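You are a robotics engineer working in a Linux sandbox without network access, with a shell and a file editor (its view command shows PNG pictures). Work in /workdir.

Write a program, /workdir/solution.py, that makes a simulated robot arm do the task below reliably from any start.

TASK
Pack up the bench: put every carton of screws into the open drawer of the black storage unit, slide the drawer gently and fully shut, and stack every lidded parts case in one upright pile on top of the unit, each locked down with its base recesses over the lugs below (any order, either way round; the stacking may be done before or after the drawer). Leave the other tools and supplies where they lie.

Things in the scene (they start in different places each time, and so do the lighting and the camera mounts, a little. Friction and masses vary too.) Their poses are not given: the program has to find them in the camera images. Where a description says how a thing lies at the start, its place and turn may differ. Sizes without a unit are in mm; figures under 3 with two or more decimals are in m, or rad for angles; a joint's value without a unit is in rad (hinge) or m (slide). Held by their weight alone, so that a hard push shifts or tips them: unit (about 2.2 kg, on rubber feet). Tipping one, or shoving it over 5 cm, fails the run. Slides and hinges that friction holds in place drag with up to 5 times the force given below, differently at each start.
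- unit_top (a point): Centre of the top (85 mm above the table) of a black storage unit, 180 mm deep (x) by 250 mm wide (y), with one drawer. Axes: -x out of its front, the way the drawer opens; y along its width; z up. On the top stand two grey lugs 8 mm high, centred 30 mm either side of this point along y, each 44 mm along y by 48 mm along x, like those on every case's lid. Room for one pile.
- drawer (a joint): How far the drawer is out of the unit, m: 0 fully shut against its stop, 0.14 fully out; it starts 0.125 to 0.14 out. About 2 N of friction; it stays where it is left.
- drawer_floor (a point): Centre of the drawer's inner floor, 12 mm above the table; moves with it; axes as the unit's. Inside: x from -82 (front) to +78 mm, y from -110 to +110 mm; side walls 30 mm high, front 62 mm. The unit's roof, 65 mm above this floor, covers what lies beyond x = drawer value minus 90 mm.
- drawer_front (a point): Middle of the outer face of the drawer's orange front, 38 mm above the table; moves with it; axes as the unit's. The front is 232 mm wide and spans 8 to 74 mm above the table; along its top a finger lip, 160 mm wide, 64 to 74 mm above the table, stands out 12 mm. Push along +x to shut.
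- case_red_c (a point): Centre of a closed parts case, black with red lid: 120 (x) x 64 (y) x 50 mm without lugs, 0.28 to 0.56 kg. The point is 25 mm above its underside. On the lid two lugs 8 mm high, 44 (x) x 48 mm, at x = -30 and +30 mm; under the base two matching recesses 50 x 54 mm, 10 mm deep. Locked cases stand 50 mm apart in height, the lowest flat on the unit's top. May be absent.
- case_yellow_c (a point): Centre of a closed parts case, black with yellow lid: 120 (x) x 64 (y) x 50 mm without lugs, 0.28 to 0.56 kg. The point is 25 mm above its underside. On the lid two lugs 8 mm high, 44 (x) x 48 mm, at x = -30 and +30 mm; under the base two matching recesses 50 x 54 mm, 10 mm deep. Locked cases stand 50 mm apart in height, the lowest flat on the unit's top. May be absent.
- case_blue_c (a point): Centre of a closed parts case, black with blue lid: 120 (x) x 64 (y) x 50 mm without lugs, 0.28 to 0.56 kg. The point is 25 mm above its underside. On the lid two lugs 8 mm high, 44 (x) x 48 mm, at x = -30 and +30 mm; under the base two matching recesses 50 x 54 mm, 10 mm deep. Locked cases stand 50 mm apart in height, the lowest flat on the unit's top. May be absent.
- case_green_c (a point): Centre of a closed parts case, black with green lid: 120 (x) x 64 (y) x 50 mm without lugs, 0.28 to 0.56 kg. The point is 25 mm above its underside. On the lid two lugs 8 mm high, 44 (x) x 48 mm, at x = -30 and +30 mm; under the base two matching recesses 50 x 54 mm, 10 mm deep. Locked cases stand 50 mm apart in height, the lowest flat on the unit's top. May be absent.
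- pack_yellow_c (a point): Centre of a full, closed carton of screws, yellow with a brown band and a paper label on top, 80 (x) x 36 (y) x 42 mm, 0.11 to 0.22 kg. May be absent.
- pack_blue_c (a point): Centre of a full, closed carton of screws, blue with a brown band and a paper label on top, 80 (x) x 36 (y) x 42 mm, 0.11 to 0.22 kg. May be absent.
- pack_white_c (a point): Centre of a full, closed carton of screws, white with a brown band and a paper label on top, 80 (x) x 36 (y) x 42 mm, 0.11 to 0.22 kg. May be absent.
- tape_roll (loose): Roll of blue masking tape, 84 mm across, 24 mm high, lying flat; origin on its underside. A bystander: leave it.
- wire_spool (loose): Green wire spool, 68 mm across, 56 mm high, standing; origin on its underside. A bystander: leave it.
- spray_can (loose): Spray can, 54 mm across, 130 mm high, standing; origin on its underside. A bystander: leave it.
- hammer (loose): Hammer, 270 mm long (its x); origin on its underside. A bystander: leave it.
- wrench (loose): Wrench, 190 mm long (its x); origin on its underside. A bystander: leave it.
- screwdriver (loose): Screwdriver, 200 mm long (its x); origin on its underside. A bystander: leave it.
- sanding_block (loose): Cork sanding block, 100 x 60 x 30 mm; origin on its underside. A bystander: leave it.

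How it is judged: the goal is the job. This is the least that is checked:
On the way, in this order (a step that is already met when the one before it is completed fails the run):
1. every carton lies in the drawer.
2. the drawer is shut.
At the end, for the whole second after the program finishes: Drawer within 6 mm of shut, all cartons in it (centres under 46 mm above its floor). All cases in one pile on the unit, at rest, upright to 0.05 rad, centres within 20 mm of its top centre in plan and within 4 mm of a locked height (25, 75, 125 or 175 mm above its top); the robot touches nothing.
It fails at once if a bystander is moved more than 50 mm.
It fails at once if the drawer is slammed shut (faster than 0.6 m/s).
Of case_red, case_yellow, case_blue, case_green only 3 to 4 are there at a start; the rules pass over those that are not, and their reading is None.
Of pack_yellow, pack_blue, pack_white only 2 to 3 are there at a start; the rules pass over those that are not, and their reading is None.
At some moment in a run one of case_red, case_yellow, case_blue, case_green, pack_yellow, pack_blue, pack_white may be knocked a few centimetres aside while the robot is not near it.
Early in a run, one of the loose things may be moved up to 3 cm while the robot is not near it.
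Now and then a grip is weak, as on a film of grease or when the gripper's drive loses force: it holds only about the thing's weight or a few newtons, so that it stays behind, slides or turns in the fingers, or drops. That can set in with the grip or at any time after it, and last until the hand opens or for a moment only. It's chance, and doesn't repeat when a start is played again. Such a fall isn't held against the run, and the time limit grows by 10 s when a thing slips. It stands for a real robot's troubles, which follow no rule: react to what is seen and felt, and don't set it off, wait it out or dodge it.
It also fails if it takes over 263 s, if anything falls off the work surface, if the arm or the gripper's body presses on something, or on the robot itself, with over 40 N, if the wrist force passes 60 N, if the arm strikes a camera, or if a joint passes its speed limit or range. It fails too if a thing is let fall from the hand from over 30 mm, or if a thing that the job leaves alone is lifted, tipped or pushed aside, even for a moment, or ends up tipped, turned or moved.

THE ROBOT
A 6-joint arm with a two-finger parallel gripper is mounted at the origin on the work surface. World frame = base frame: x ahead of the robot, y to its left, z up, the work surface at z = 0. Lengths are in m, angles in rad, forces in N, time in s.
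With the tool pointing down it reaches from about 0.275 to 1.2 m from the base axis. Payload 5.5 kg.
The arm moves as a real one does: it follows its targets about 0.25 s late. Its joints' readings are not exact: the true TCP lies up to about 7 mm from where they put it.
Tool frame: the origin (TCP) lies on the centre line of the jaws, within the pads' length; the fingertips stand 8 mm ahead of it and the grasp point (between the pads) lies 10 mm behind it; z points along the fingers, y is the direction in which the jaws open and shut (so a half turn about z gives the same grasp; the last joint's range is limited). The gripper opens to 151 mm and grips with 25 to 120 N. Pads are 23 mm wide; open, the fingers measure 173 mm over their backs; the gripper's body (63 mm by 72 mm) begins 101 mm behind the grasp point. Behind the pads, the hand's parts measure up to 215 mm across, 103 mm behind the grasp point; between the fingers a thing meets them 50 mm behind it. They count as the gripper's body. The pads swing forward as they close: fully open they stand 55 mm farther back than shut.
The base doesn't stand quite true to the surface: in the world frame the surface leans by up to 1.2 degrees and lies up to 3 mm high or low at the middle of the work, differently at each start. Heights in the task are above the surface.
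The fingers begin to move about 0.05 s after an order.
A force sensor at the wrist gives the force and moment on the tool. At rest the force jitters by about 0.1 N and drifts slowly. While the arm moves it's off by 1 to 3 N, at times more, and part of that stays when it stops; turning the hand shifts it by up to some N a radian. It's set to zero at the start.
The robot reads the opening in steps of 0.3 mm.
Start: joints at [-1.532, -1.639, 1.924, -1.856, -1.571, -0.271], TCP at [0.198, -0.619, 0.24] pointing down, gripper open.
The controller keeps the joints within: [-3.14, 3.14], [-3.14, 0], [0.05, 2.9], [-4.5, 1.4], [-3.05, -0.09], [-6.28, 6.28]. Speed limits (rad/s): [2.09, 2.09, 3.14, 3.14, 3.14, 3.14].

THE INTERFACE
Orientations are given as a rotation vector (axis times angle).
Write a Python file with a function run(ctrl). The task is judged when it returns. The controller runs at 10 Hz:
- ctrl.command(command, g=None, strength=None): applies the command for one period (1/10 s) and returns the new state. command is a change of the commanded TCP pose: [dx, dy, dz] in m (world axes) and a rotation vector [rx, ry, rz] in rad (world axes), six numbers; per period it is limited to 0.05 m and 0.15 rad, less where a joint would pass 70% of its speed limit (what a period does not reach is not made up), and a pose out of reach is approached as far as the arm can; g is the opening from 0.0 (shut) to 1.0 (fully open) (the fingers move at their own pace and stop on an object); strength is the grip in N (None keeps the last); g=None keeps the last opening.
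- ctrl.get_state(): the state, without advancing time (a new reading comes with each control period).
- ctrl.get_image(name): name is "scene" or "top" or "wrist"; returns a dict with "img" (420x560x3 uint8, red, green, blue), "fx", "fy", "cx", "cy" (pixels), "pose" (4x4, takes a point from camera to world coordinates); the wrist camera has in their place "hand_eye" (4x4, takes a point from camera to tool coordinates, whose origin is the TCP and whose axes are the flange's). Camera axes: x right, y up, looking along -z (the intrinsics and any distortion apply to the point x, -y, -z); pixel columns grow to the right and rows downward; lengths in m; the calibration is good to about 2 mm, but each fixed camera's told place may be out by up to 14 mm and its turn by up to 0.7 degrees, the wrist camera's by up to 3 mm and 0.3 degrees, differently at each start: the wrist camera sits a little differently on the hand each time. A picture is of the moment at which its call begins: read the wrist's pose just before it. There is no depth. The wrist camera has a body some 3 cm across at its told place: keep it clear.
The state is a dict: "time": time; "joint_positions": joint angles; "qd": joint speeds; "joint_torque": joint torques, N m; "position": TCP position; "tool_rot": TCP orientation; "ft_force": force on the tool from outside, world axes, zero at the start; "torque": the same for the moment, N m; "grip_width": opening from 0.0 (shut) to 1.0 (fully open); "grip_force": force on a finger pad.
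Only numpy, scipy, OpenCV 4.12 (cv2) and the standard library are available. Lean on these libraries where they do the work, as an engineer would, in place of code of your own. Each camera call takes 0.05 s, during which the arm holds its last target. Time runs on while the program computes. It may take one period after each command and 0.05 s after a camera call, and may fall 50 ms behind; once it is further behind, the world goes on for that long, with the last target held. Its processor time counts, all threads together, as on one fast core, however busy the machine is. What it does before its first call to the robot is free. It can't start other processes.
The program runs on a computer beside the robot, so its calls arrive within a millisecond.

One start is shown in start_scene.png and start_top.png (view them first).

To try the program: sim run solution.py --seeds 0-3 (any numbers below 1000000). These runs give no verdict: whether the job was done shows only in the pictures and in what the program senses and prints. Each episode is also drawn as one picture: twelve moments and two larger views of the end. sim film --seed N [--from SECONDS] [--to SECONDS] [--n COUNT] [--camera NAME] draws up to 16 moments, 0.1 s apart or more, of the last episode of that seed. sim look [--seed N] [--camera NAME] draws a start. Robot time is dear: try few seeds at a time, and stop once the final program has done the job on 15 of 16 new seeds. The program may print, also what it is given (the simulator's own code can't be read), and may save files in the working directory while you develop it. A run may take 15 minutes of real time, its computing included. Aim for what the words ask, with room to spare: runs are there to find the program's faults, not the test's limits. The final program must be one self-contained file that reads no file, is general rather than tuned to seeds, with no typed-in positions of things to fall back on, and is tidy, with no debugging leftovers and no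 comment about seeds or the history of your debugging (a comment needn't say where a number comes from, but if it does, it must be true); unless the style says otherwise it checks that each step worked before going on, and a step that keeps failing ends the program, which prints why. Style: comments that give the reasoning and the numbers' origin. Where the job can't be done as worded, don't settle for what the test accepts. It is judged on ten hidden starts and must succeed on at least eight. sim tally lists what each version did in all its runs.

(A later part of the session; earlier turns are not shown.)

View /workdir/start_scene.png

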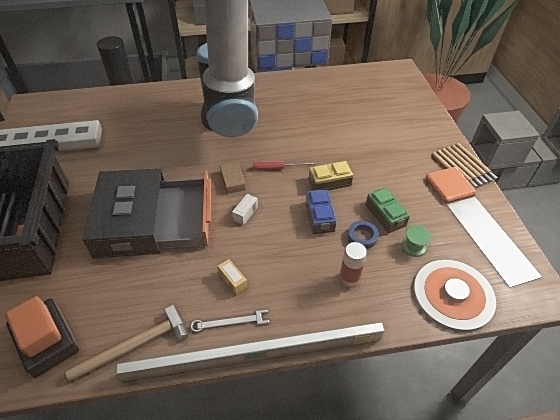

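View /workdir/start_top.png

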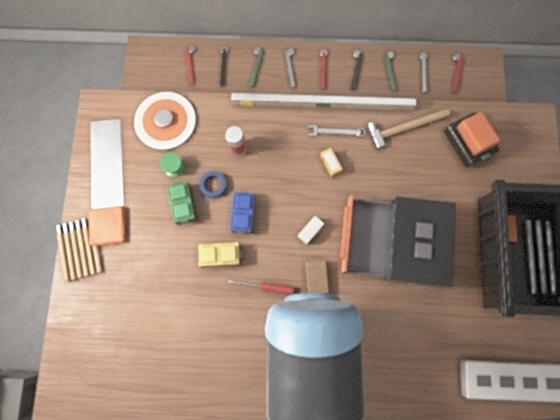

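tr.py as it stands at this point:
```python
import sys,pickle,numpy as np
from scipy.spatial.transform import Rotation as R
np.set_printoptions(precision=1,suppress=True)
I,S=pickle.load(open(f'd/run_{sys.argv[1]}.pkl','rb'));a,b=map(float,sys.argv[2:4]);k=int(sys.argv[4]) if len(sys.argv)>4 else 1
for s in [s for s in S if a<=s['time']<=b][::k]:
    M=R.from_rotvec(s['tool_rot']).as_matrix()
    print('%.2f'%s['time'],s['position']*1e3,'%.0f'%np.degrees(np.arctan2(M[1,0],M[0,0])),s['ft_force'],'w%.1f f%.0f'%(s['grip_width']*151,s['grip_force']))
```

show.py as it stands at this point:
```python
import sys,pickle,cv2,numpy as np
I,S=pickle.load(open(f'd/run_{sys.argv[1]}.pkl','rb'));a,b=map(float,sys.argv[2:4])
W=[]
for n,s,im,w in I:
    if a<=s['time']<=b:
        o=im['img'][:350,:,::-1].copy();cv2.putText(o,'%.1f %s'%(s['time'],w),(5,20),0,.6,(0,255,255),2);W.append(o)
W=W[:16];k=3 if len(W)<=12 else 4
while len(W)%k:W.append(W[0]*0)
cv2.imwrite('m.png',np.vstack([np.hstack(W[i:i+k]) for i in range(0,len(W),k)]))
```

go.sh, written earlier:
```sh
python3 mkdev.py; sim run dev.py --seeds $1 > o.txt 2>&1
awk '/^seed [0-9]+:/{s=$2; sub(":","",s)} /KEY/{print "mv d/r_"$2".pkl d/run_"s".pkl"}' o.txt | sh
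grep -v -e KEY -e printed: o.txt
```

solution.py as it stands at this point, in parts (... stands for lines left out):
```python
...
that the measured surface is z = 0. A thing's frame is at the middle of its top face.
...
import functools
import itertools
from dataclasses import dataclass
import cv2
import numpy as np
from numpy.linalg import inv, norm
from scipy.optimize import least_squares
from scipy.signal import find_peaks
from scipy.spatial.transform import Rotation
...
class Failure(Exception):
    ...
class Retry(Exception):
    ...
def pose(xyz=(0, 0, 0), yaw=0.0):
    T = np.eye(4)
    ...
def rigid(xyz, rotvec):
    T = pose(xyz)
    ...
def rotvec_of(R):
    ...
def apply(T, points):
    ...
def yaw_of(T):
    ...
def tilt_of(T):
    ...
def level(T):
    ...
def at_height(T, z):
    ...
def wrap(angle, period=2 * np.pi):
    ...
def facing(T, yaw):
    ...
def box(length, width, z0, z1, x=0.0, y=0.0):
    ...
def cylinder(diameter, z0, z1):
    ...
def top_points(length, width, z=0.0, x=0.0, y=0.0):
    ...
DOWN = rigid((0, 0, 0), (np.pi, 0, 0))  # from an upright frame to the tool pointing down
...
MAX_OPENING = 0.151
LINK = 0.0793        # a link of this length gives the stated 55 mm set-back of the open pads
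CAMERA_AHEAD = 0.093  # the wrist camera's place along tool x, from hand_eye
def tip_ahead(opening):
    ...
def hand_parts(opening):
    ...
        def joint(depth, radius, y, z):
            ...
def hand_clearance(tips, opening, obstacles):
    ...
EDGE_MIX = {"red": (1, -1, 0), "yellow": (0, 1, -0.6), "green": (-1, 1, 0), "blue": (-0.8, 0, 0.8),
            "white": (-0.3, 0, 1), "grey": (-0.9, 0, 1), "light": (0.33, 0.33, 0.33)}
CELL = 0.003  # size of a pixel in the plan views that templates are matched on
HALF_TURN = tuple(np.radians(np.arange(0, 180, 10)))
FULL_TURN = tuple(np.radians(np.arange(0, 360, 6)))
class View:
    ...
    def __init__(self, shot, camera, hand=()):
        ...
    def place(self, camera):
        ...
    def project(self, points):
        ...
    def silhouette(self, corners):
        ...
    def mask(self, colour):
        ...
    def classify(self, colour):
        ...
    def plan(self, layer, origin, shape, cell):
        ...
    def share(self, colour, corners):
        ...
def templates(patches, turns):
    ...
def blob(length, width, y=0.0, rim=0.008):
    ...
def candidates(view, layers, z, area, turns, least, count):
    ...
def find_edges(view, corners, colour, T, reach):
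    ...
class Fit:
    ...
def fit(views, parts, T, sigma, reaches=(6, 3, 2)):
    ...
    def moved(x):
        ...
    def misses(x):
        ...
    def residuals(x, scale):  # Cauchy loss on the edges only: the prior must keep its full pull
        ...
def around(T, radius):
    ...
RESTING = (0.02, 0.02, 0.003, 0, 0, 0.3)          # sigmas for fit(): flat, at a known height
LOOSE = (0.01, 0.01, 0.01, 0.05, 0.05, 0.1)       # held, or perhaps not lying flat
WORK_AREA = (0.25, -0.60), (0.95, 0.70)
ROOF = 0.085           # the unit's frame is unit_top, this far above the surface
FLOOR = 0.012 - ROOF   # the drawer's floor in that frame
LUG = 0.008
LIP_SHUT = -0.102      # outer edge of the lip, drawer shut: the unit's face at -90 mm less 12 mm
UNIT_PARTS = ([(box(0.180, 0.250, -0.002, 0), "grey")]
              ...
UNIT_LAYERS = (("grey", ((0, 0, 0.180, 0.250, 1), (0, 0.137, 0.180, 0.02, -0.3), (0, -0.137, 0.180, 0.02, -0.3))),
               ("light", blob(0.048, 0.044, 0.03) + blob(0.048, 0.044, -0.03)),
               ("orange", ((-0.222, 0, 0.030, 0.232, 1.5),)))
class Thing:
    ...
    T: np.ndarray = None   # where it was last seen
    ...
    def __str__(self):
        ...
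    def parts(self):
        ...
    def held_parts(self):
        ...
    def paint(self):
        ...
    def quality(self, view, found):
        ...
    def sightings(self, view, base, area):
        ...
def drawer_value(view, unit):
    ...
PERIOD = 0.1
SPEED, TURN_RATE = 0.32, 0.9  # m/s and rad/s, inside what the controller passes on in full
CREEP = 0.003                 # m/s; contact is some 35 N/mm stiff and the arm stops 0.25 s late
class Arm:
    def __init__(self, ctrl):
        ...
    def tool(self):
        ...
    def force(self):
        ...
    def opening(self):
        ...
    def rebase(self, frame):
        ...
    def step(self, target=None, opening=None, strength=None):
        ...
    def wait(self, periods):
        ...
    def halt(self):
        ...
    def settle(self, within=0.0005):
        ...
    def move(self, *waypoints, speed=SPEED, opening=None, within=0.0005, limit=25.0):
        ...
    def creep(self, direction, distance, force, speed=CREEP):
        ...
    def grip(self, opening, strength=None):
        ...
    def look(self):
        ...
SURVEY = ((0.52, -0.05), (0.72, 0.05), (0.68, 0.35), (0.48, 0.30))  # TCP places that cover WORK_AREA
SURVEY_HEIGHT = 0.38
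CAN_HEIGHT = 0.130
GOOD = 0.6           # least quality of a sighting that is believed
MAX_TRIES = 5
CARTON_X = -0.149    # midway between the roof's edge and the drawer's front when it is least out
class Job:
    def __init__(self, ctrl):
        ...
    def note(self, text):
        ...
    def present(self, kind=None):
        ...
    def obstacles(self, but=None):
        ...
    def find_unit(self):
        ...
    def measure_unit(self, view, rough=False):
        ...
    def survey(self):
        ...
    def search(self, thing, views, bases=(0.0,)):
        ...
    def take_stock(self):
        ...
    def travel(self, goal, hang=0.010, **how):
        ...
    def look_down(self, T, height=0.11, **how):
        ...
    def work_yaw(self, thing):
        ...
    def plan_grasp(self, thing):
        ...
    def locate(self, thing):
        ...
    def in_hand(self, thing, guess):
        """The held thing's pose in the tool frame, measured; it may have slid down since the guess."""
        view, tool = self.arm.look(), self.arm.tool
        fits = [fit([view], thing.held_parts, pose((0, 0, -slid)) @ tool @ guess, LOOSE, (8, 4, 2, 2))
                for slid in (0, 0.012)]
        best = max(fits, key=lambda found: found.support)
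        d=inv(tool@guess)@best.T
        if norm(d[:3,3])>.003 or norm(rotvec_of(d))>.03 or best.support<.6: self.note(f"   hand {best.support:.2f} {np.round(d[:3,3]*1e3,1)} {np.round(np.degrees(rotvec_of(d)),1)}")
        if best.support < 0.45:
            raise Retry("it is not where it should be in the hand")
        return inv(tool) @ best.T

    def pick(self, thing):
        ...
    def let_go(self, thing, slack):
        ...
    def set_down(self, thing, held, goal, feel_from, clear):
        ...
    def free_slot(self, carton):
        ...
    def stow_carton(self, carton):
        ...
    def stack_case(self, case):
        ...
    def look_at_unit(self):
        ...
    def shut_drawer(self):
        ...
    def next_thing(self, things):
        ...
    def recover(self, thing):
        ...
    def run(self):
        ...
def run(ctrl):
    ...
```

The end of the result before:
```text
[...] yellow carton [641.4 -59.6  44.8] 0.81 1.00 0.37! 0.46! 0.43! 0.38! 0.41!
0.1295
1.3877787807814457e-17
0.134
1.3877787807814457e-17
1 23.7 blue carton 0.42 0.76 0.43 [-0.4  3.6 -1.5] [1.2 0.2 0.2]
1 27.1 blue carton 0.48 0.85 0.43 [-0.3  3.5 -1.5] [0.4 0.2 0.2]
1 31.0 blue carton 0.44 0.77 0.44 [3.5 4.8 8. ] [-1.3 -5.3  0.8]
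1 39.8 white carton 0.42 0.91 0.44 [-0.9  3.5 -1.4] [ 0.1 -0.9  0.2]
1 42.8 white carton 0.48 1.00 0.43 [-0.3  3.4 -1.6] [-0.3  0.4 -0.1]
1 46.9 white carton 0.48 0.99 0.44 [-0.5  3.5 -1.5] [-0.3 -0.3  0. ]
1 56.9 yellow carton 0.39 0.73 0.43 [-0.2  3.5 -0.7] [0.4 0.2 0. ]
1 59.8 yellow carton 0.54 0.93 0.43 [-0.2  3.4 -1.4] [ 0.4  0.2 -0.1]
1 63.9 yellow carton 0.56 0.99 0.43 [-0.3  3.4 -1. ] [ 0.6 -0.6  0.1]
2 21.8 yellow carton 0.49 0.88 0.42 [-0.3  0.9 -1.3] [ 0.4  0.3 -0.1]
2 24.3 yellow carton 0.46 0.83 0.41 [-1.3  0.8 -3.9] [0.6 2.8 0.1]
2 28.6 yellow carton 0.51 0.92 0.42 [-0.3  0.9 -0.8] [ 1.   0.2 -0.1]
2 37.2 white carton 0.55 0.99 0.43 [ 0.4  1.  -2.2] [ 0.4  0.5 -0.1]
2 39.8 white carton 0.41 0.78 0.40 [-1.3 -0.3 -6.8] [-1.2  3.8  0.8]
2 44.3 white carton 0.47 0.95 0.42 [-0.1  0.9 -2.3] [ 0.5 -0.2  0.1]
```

```bash
cd /workdir; python3 - <<'E'
exec(open('ed.py').read())
cut("        fits = [fit([view], thing.held","        d=inv",'''        starts = [(0, (2, 2)), (0, (8, 4, 2, 2))] + [(slid, (5, 3, 2)) for slid in (0.007, 0.014)]
        best = None
        for slid, reaches in starts:
            found = fit([view], thing.held_parts, pose((0, 0, -slid)) @ tool @ guess, LOOSE, reaches)
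            if best is None or found.support > best.support + 0.03:
                best = found
''')
save()
E
time sh go.sh 3-8
```

```text
seed 3: ran (59.57 s, 4.62 s of it while the program computed)
  peaks (forces smoothed over 0.04 s; joint_speed as a share of its limit): {'wrist_N': 25.52, 'joint_speed': 0.46}
     11.0 s  found red case, yellow case, green case, blue case, blue carton, white carton
     28.9 s  left 2.8 q 0.98 off [0.2 0.8 4.8] tilt 1.0
     28.9 s  white carton put away
     44.0 s  left 1.6 q 0.96 off [0.7 0.2 1.3] tilt 0.1
     44.0 s  blue carton put away
     46.8 s  drawer 125.5 unit [ 503.1 -368.3   88.2]
     57.8 s  pushed to -111.9 [-7.02879895 16.83605001 18.45115094]
     58.3 s  stopped: the hand ran into something
seed 4: ran (28.66 s, 4.71 s of it while the program computed)
  peaks (forces smoothed over 0.04 s; joint_speed as a share of its limit): {'wrist_N': 33.59, 'joint_speed': 0.35}
     10.9 s  found red case, yellow case, blue case, yellow carton, blue carton, white carton
     27.0 s  yellow carton: the hand ran into something
     27.4 s  stopped: the hand ran into something
seed 5: ran (127.67 s, 4.72 s of it while the program computed)
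  peaks (forces smoothed over 0.04 s; joint_speed as a share of its limit): {'wrist_N': 13.84, 'joint_speed': 0.41}
     11.0 s  found red case, green case, blue case, yellow carton, white carton
     29.8 s  left 1.0 q 1.00 off [ 0.3 -0.   2.9] tilt 1.5
     29.8 s  yellow carton put away
     44.5 s  left 1.9 q 1.00 off [-0.   0.   4.4] tilt 1.6
     44.5 s  white carton put away
     47.3 s  drawer 126.0 unit [ 486.7 -370.6   86.3]
     57.9 s  pushed to -113.7 [ 2.20668145 11.10370109  6.18873324]
     61.9 s  drawer 0.0 unit [ 486.7 -370.6   86.5]
     79.6 s  left -0.8 q 1.00 off [-0.3  0.1  0.3] tilt 0.7 yaw -0.1
     79.6 s  blue case put away
    102.8 s  left -0.3 q 1.00 off [-0.3 -0.3  0.7] tilt 0.9 yaw 0.0
    102.8 s  red case put away
    126.3 s  left -0.2 q 1.00 off [-0.1 -0.2 -1. ] tilt 0.3 yaw 0.1
    126.3 s  green case put away
    126.3 s  done
seed 6: ran (148.5 s, 4.75 s of it while the program computed)
  peaks (forces smoothed over 0.04 s; joint_speed as a share of its limit): {'wrist_N': 17.94, 'joint_speed': 0.36}
     10.9 s  found red case, yellow case, blue case, yellow carton, blue carton, white carton
     29.9 s  left -0.1 q 1.00 off [ 0.1 -0.   0.4] tilt 1.4
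     29.9 s  yellow carton put away
     42.4 s     hand 0.76 [1.6 0.1 1.3] [-0.8  1.5 -0.1]
     44.5 s  left 1.5 q 1.00 off [0.3 0.4 1.6] tilt 1.8
     44.5 s  white carton put away
     56.9 s     hand 0.59 [0.8 0.1 1.2] [-0.  -0.4 -0.1]
     59.0 s  left 1.5 q 0.99 off [0.2 0.6 2.2] tilt 0.5
     59.0 s  blue carton put away
     61.9 s  drawer 139.5 unit [ 511.9 -365.3   86.4]
     73.0 s  pushed to -112.8 [-2.54518969 14.20591125 11.58029907]
     77.0 s  drawer 0.0 unit [ 512.  -365.4   86.3]
    100.2 s  left -0.8 q 1.00 off [-0.6  0.5  0.7] tilt 1.0 yaw -0.1
    100.2 s  red case put away
    123.8 s  left 0.9 q 1.00 off [-1.   0.4  0.9] tilt 1.3 yaw -0.0
    123.8 s  yellow case put away
    147.2 s  left -0.2 q 1.00 off [-0.2  0.2 -0.2] tilt 0.4 yaw 0.3
    147.2 s  blue case put away
    147.2 s  done
seed 7: ran (142.83 s, 4.63 s of it while the program computed)
  peaks (forces smoothed over 0.04 s; joint_speed as a share of its limit): {'wrist_N': 17.6, 'joint_speed': 0.5}
     11.0 s  found yellow case, green case, blue case, yellow carton, white carton
     29.1 s  left 1.8 q 1.00 off [-0.3  0.5  2.2] tilt 2.2
     29.1 s  yellow carton put away
     35.9 s     hand 1.00 [  0.8   2.2 -14.3] [ 0.1  0.6 -0.1]
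     35.9 s  white carton: it stayed behind
     54.2 s  left 1.9 q 0.98 off [-0.3  0.7  3.7] tilt 2.0
     54.2 s  white carton put away
     57.0 s  drawer 129.0 unit [ 460.  -366.    86.1]
     68.1 s  pushed to -111.7 [-1.08784761 12.33198516  9.27820482]
     72.1 s  drawer 0.0 unit [ 460.2 -365.8   86.7]
     96.7 s  left -1.3 q 1.00 off [-0.3  0.4 -0.7] tilt 0.5 yaw 0.1
     96.7 s  green case put away
    104.4 s     hand 0.71 [-0.2  3.6 -3.6] [-1.1  1.8 -1.9]
    110.2 s     hand 0.88 [0.8 0.2 3.9] [-1.2 -2.5  1.3]
    118.9 s  left 1.4 q 1.00 off [-0.9  0.4  1.1] tilt 2.1 yaw 0.9
    118.9 s  yellow case put away
    141.5 s  left -1.5 q 1.00 off [ 1.   0.3 -0.5] tilt 0.5 yaw 0.5
    141.5 s  blue case put away
    141.5 s  done
seed 8: ran (173.67 s, 5.07 s of it while the program computed)
  peaks (forces smoothed over 0.04 s; joint_speed as a share of its limit): {'wrist_N': 21.89, 'joint_speed': 0.43}
     11.1 s  found red case, yellow case, green case, blue case, yellow carton, blue carton, white carton
     25.1 s     hand 0.92 [-0.9 -0.4 -2.5] [0.1 2.  0.1]
     28.6 s     hand 0.93 [0.8 0.2 2.8] [ 0.7 -2.1  0. ]
     30.8 s  left 2.1 q 1.00 off [ 2.1 -0.9  0.4] tilt 1.0
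     30.8 s  yellow carton put away
     37.9 s     hand 0.99 [ 0.3  2.2 -2.1] [ 0.3  0.9 -0.5]
     46.1 s  left 1.1 q 1.00 off [ 0.4 -0.7  1.6] tilt 1.5
     46.1 s  white carton put away
     63.2 s  left 1.3 q 0.96 off [ 1.7 -0.5  0.2] tilt 1.1
     63.2 s  blue carton put away
     66.1 s  drawer 135.0 unit [ 478.7 -346.    87.6]
     77.3 s  pushed to -111.7 [-4.67357078 18.62239461 13.32171291]
     81.3 s  drawer 0.0 unit [ 478.8 -346.    87.7]
    103.9 s  left -0.9 q 0.90 off [ 0.1  0.1 -0.4] tilt 1.0 yaw -0.4
    103.9 s  red case put away
    126.9 s  left 0.6 q 1.00 off [-1.1 -0.4  0.8] tilt 1.6 yaw -0.1
    126.9 s  yellow case put away
    149.9 s  left -2.2 q 0.97 off [ 0.5 -0.1 -1.3] tilt 1.2 yaw -0.1
    149.9 s  blue case put away
    158.1 s     hand 0.67 [-0.5 -0.5  0.5] [ 0.5 -0.1  3.7]
    172.3 s  left 3.7 q 0.98 off [ 0.9  0.7 -2. ] tilt 1.4 yaw -2.6
    172.3 s  green case put away
    172.3 s  done
seed 3 drawn, picture: /workdir/pics/film_26_3.png
seed 4 drawn, picture: /workdir/pics/film_26_4.png
seed 5 drawn, picture: /workdir/pics/film_26_5.png
seed 6 drawn, picture: /workdir/pics/film_26_6.png
seed 7 drawn, picture: /workdir/pics/film_26_7.png
seed 8 drawn, picture: /workdir/pics/film_26_8.png
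6 run

real	4m45.941s
user	0m0.063s
sys	0m0.020s
```

```bash
cd /workdir; python3 tr.py 3 52 59 2; echo; python3 tr.py 4 21.5 28; echo; python3 tr.py 7 34 37.5; echo;python3 tr.py 8 156 170 4; python3 show.py 4 0 30; cp m.png m2.png;  python3 show.py 8 150 175
```

View /workdir/m2.png

View /workdir/m.png

```text
52.07 [ 456.6 -133.5   68.2] 101 [-0.4 -0.  -0.7] w0.0 f0
52.27 [ 457.9 -140.4   68. ] 101 [-3.1  8.8  7. ] w0.0 f5
52.47 [ 459.4 -148.1   68. ] 101 [-4.   8.5  7.7] w0.0 f5
52.67 [ 460.9 -155.8   68. ] 101 [-3.7  8.9  8.2] w0.0 f5
52.87 [ 462.3 -163.5   68. ] 101 [-3.9  8.3  8.5] w0.0 f5
53.07 [ 463.8 -171.3   68. ] 101 [-4.3  8.8  8.9] w0.0 f5
53.27 [ 465.3 -179.    68. ] 101 [-4.3  9.2  9.5] w0.0 f5
53.47 [ 466.8 -186.8   68. ] 101 [-4.9  8.2  9.8] w0.0 f5
53.67 [ 468.3 -194.4   68. ] 101 [-4.6  8.1 10. ] w0.0 f5
53.87 [ 469.7 -202.1   68. ] 101 [-5.1  8.1  9.2] w0.0 f5
54.07 [ 471.2 -209.9   67.9] 101 [-4.8  8.4  9.7] w0.0 f5
54.27 [ 472.7 -217.6   67.9] 101 [-4.5  7.8  9.7] w0.0 f5
54.47 [ 474.1 -225.3   67.9] 101 [-5.1  8.9  9.5] w0.0 f5
54.67 [ 475.6 -233.    67.9] 101 [-4.4  8.9 10.1] w0.0 f5
54.87 [ 477.1 -240.5   67.9] 101 [-5.3  8.3 10. ] w0.0 f5
55.07 [ 478.1 -246.3   67.9] 101 [-4.4  7.9  9.2] w0.0 f5
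55.27 [ 478.7 -249.    67.8] 101 [-3.9  8.1  9.6] w0.0 f5
55.47 [ 478.8 -249.7   67.8] 101 [-4.3  8.3  9.3] w0.0 f5
55.67 [ 478.8 -249.9   67.8] 101 [-4.3  8.2  9.6] w0.0 f5
55.87 [ 478.9 -250.4   67.8] 101 [-4.3  8.4  9.4] w0.0 f5
56.07 [ 479.1 -251.3   67.8] 101 [-4.2  8.1  9.6] w0.0 f5
56.27 [ 479.3 -252.2   67.8] 101 [-4.1  8.3  9.4] w0.0 f5
56.47 [ 479.5 -253.2   67.8] 101 [-4.2  7.9  9.1] w0.0 f5
56.67 [ 479.7 -254.2   67.8] 101 [-4.3  8.1  9.5] w0.0 f5
56.87 [ 479.8 -255.2   67.8] 101 [-4.1  8.1  9.4] w0.0 f5
57.07 [ 480.  -256.1   67.8] 101 [-4.1  7.9  9.4] w0.0 f5
57.27 [ 480.2 -257.1   67.8] 101 [-4.1  8.3  9.5] w0.0 f5
57.47 [ 480.4 -258.1   67.8] 101 [-4.2  8.6  9.8] w0.0 f5
57.67 [ 480.6 -258.9   67.8] 101 [-5.8 13.2 14.3] w0.0 f7
57.87 [ 480.6 -258.8   67.7] 101 [-5.9 12.8 14.9] w0.0 f7
58.07 [ 480.4 -257.7   67.8] 101 [-0.  -0.9 -0.5] w-0.0 f0
58.27 [ 479.8 -254.7   67.8] 101 [-0.2  0.1 -0. ] w0.0 f0

21.56 [588.   60.9  28.8] 138 [0.2 0.9 0.3] w53.9 f0
21.66 [588.1  60.9  28.5] 138 [0.6 1.1 0.2] w47.8 f0
21.76 [588.5  60.8  28.8] 138 [3.3 1.4 4. ] w33.8 f62
21.86 [588.7  60.8  28.8] 138 [-0.8  1.2  9.3] w33.8 f63
21.96 [588.6  60.8  28.8] 138 [0.1 1.  7.6] w33.8 f63
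22.06 [588.4  60.8  28.9] 138 [ 1.   1.1 -0.2] w33.8 f62
22.16 [587.9  60.9  29.7] 138 [ 0.7  0.7 -1.9] w33.8 f62
22.26 [587.9  61.   31.9] 138 [ 1.1  1.2 -2. ] w33.8 f62
22.36 [587.9  61.   34.8] 138 [ 1.3  0.7 -2.2] w33.8 f62
22.46 [588.   61.   37.8] 138 [ 0.6  1.4 -1.8] w33.8 f62
22.56 [588.   61.   40.2] 138 [ 0.7  0.6 -2.1] w33.8 f62
22.66 [588.   60.9  41.6] 138 [ 0.5  0.7 -2. ] w33.8 f62
22.81 [588.   61.   42.7] 138 [ 0.2  0.7 -1.9] w33.8 f62
22.91 [587.9  61.   44.3] 138 [ 1.3  0.2 -2.6] w33.8 f62
23.01 [587.8  61.   49.4] 138 [ 0.6  1.2 -3.2] w33.8 f62
23.11 [588.   61.   59.8] 138 [-0.2  0.6 -3.5] w33.8 f62
23.21 [588.4  61.   76.5] 138 [ 0.8  2.1 -2.9] w33.8 f62
23.31 [589.2  60.8  98.9] 138 [ 0.9  1.2 -2.8] w33.8 f62
23.41 [590.1  59.7 123.8] 138 [ 1.4  1.4 -1.4] w33.8 f62
23.51 [591.1  56.  147.3] 137 [ 0.5  1.1 -0.8] w33.8 f62
23.61 [592.6  48.2 166.4] 135 [-0.4  1.4 -1.7] w33.8 f62
23.71 [594.9  35.7 179.6] 133 [ 0.6  0.6 -0.9] w33.8 f62
23.81 [597.9  18.8 187.2] 129 [ 1.  -0.7 -0.3] w33.8 f62
23.91 [601.5  -0.8 191.1] 124 [ 2.1  0.4 -2.7] w33.8 f62
24.01 [605.4 -22.1 193. ] 120 [ 0.3  2.  -1.5] w33.8 f62
24.11 [609.5 -44.1 193.9] 115 [ 2.1  1.4 -1.8] w33.8 f62
24.21 [613.7 -66.5 194.4] 110 [ 1.2  1.1 -2.5] w33.8 f62
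24.31 [617.9 -89.2 194.6] 105 [ 0.8  0.7 -1.5] w33.8 f62
24.41 [ 622.1 -111.9  194.7] 100 [ 1.2  0.7 -3.2] w33.8 f62
24.51 [ 626.2 -134.5  194.7] 95 [ 0.1  1.3 -2.4] w33.8 f62
24.61 [ 630.3 -156.3  193.5] 90 [ 0.7  1.7 -2.7] w33.8 f62
24.71 [ 633.8 -175.5  188.7] 86 [ 1.5  1.3 -0.9] w33.8 f62
24.81 [ 636.5 -190.7  178.6] 82 [ 1.  -1.3  0.8] w33.8 f62
24.91 [ 638.2 -201.1  162.1] 80 [ 0.3 -1.3 -1.8] w33.8 f62
25.01 [ 639.1 -207.1  141.3] 79 [ 0.2 -2.5 -1.5] w33.8 f62
25.11 [ 639.3 -210.1  120.3] 78 [ 1.1 -1.4 -2.3] w33.8 f62
25.21 [ 639.1 -211.4  102.7] 78 [ 1.4  1.7 -2.4] w33.8 f62
25.31 [ 638.9 -212.    90.6] 78 [ 0.6  0.4 -3.1] w33.8 f62
25.41 [ 638.8 -212.2   83.5] 78 [ 0.6  0.9 -2.5] w33.8 f62
25.51 [ 638.7 -212.4   79.9] 78 [ 0.5 -0.2 -2.2] w33.8 f62
25.61 [ 638.7 -212.4   78.2] 78 [ 1.   0.4 -2. ] w33.8 f62
25.71 [ 638.7 -212.5   77.5] 78 [ 1.2  0.6 -1.9] w33.8 f62
25.81 [ 638.8 -212.5   77.1] 78 [ 0.9  0.5 -1.6] w33.8 f62
25.96 [ 638.7 -212.5   76.8] 78 [ 1.2  0.5 -1.5] w33.8 f62
26.06 [ 638.8 -212.6   76.7] 78 [ 1.1  0.6 -1.6] w33.8 f62
26.16 [ 638.9 -212.6   76.2] 78 [ 1.3  1.1 -1. ] w33.8 f62
26.26 [ 639.  -212.7   74.8] 78 [ 1.   0.3 -1.4] w33.8 f62
26.36 [ 639.  -212.8   72. ] 78 [-0.1  0.8 -2. ] w33.8 f62
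26.46 [ 639.1 -212.9   67.7] 78 [ 0.   0.7 -1.1] w33.8 f62
26.56 [ 639.1 -212.9   62.3] 78 [ 0.8 -0.  -2.1] w33.8 f62
26.66 [ 639.  -212.9   56.9] 78 [ 1.   0.6 -2.6] w33.8 f62
26.76 [ 639.6 -213.2   53.4] 78 [-12.5  11.9  36.3] w34.1 f91
26.86 [ 640.2 -213.1   51.1] 78 [-6.2 12.1 30.1] w34.1 f82
26.96 [ 640.5 -213.1   50.7] 78 [-6.6 11.1 30.2] w34.1 f82
27.06 [ 640.4 -213.6   52. ] 78 [-7.7  3.6 23.8] w34.1 f79
27.16 [ 640.1 -214.3   54.5] 78 [-5.4 -5.1 10.7] w33.8 f71
27.26 [ 639.6 -213.3   58.1] 78 [ 0.6  0.6 -0.9] w33.8 f61
27.36 [ 639.8 -213.5   60.4] 78 [ 1.   0.6 -0.5] w33.8 f61

34.03 [596.6 -75.6  57.6] 21 [-0.6 -0.5 -0.2] w53.9 f0
34.13 [596.6 -75.5  53. ] 21 [-0.9 -0.   1.2] w53.9 f0
34.23 [596.7 -75.4  48.2] 21 [-0.4 -0.1  0.8] w53.9 f0
34.33 [596.7 -75.4  43.4] 21 [-0.3 -0.3 -0.6] w53.9 f0
34.43 [596.7 -75.3  39.1] 21 [-0.1  0.1 -0.4] w53.9 f0
34.53 [596.8 -75.3  35.8] 21 [-0.6 -0.5 -0.3] w53.9 f0
34.63 [596.8 -75.2  33.5] 21 [-0.5  0.1 -0. ] w53.9 f0
34.73 [596.8 -75.2  32.2] 21 [-0.3  0.3 -0.1] w53.9 f0
34.83 [596.8 -75.2  31.6] 21 [-0.9 -0.2 -0. ] w53.9 f0
34.93 [596.8 -75.2  31.2] 21 [-0.6 -0.1 -0.1] w47.8 f0
35.03 [597.3 -75.4  31.6] 21 [ 0.7 -0.5  7.6] w33.5 f61
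35.13 [597.5 -75.5  31.7] 21 [-3.   0.2 11.8] w33.5 f62
35.23 [597.5 -75.5  31.6] 21 [-0.5 -0.4  6.9] w33.5 f62
35.33 [596.9 -75.2  31.5] 21 [-0.  -0.6 -0.7] w35.8 f6
35.43 [596.8 -75.2  32.5] 21 [-0.3 -1.  -0.6] w35.8 f4
35.53 [596.8 -75.3  34.8] 21 [-0.2 -0.5 -0.6] w35.8 f4
35.63 [596.8 -75.3  37.7] 21 [-0.4 -0.1 -0.4] w35.8 f4
35.73 [596.7 -75.3  40.7] 21 [-0.9  0.1 -0.6] w35.8 f4
35.83 [596.7 -75.4  43.1] 21 [-0.8  0.2 -0.3] w35.8 f4
35.93 [596.7 -75.4  44.5] 21 [-0.5 -0.2 -0.2] w35.8 f4
36.08 [596.7 -75.4  45.5] 21 [-0.3 -0.3 -0.7] w35.8 f4
36.18 [596.7 -75.4  45.6] 21 [-0.1 -0.6 -0.5] w35.8 f4
36.28 [596.7 -75.4  45.5] 21 [-0.3 -0.2  0.4] w35.8 f5
36.38 [596.7 -75.4  45.2] 21 [-0.5  0.   0.3] w35.8 f5
36.48 [596.7 -75.4  44.9] 21 [-0.3 -0.2  0.4] w35.8 f5
36.58 [596.7 -75.4  44.5] 21 [-0.6 -0.2  0.3] w35.8 f5
36.68 [596.7 -75.4  44.1] 21 [-0.2 -0.1  0.4] w35.8 f5
36.78 [596.7 -75.4  43.7] 21 [-0.4  0.1  0.4] w35.8 f5
36.88 [596.8 -75.4  43.4] 21 [-0.8  0.   0.5] w35.8 f5
36.98 [596.7 -75.4  42.9] 21 [-0.5  0.2  0.5] w35.8 f5
37.08 [596.7 -75.3  42.5] 21 [-0.5 -0.2  0.5] w35.8 f5
37.18 [596.7 -75.4  42.2] 21 [-0.3 -0.   0.3] w35.8 f4
37.28 [596.7 -75.3  41.7] 21 [-0.3 -0.1  0.1] w35.8 f4
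37.38 [596.7 -75.3  41.3] 21 [-0.3  0.2  0.3] w35.8 f4
37.48 [596.8 -75.3  40.9] 21 [-0.4  0.3  0.4] w35.8 f4

156.07 [653.9 289.7  60. ] 101 [0.9 0.8 0. ] w81.9 f0
156.47 [653.9 289.6  39.1] 101 [ 0.5 -0.3  0.6] w81.9 f0
156.87 [653.9 289.5  30.5] 101 [ 0.6  0.7 -0.1] w81.9 f0
157.27 [654.7 289.7  30.7] 101 [0.3 1.1 9.4] w62.6 f66
157.67 [653.4 289.5  36.1] 101 [ 1.   0.6 -5.3] w62.6 f65
158.07 [653.4 289.6  43.7] 101 [ 0.9  1.  -5.1] w62.6 f65
158.52 [653.  289.5  60.7] 101 [ 0.9  0.2 -7.3] w62.6 f65
158.92 [654.  290.3 152.7] 101 [ 2.2 -0.2 -4.7] w62.6 f65
159.32 [652.1 284.2 263.9] 100 [ 1.5  1.2 -3.9] w62.6 f65
159.72 [634.7 207.8 308.5] 89 [-2.3  2.9 -6.5] w62.6 f65
160.12 [609.1  90.9 312.2] 72 [ 1.2  1.2 -6.7] w62.6 f65
160.52 [582.7 -28.8 312.4] 55 [-0.4  0.2 -3.4] w62.6 f65
160.92 [ 556.2 -148.4  312.7] 37 [ 0.2  1.  -6.4] w62.6 f65
161.32 [ 530.  -266.7  312.2] 19 [ 0.7 -0.7 -6.3] w62.6 f65
161.72 [ 514.  -332.3  299.6] 10 [ 0.3 -0.3 -5.7] w62.6 f65
162.12 [ 512.1 -339.4  295.4] 9 [ 0.7  0.2 -5.6] w62.6 f65
162.52 [ 512.  -339.8  295.1] 9 [ 0.6  0.3 -5.7] w62.6 f65
162.92 [ 512.  -339.8  295.1] 9 [ 0.7  0.5 -5.8] w62.6 f65
163.32 [ 512.  -339.8  295.1] 9 [ 0.8  0.5 -5.7] w62.6 f65
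163.72 [ 512.2 -340.   295.6] 9 [ 0.7  0.4 -5.8] w62.6 f65
164.12 [ 512.2 -340.1  295.7] 9 [ 0.7  0.5 -5.9] w62.6 f65
164.57 [ 512.2 -340.   295.6] 9 [ 0.9  0.5 -5.8] w62.6 f65
164.97 [ 512.4 -340.   289.1] 8 [ 0.7 -0.2 -5.5] w62.6 f65
165.37 [ 512.4 -339.9  281.9] 8 [ 0.8  0.2 -5.4] w62.6 f65
165.77 [ 512.5 -339.9  281. ] 8 [ 0.6  0.1 -5.5] w62.6 f65
166.17 [ 512.5 -339.9  279.9] 8 [ 0.4  0.1 -5.3] w62.6 f65
166.57 [ 512.5 -339.9  278.7] 8 [ 0.7 -0.1 -5.3] w62.6 f65
166.97 [ 512.5 -339.9  277.5] 8 [ 0.9  0.2 -5. ] w62.6 f65
167.37 [ 512.5 -339.9  276.3] 8 [ 0.4  0.6 -5.4] w62.6 f65
167.77 [ 512.5 -340.   275.1] 8 [ 0.7  0.3 -5.4] w62.6 f65
168.17 [ 512.6 -340.   274.2] 8 [ 1.2  0.9 -2.1] w62.6 f65
168.62 [ 512.9 -340.3  274.6] 8 [0.8 0.1 0. ] w81.9 f0
169.02 [ 508.4 -341.1  286.1] 8 [ 1.8 -0.2 -1.8] w81.9 f0
169.42 [ 460.1 -351.5  350.8] 10 [ 1.2 -0.2  1.6] w81.9 f0
169.82 [ 419.  -358.2  396. ] 12 [ 0.7  0.5 -0.6] w81.9 f0
```

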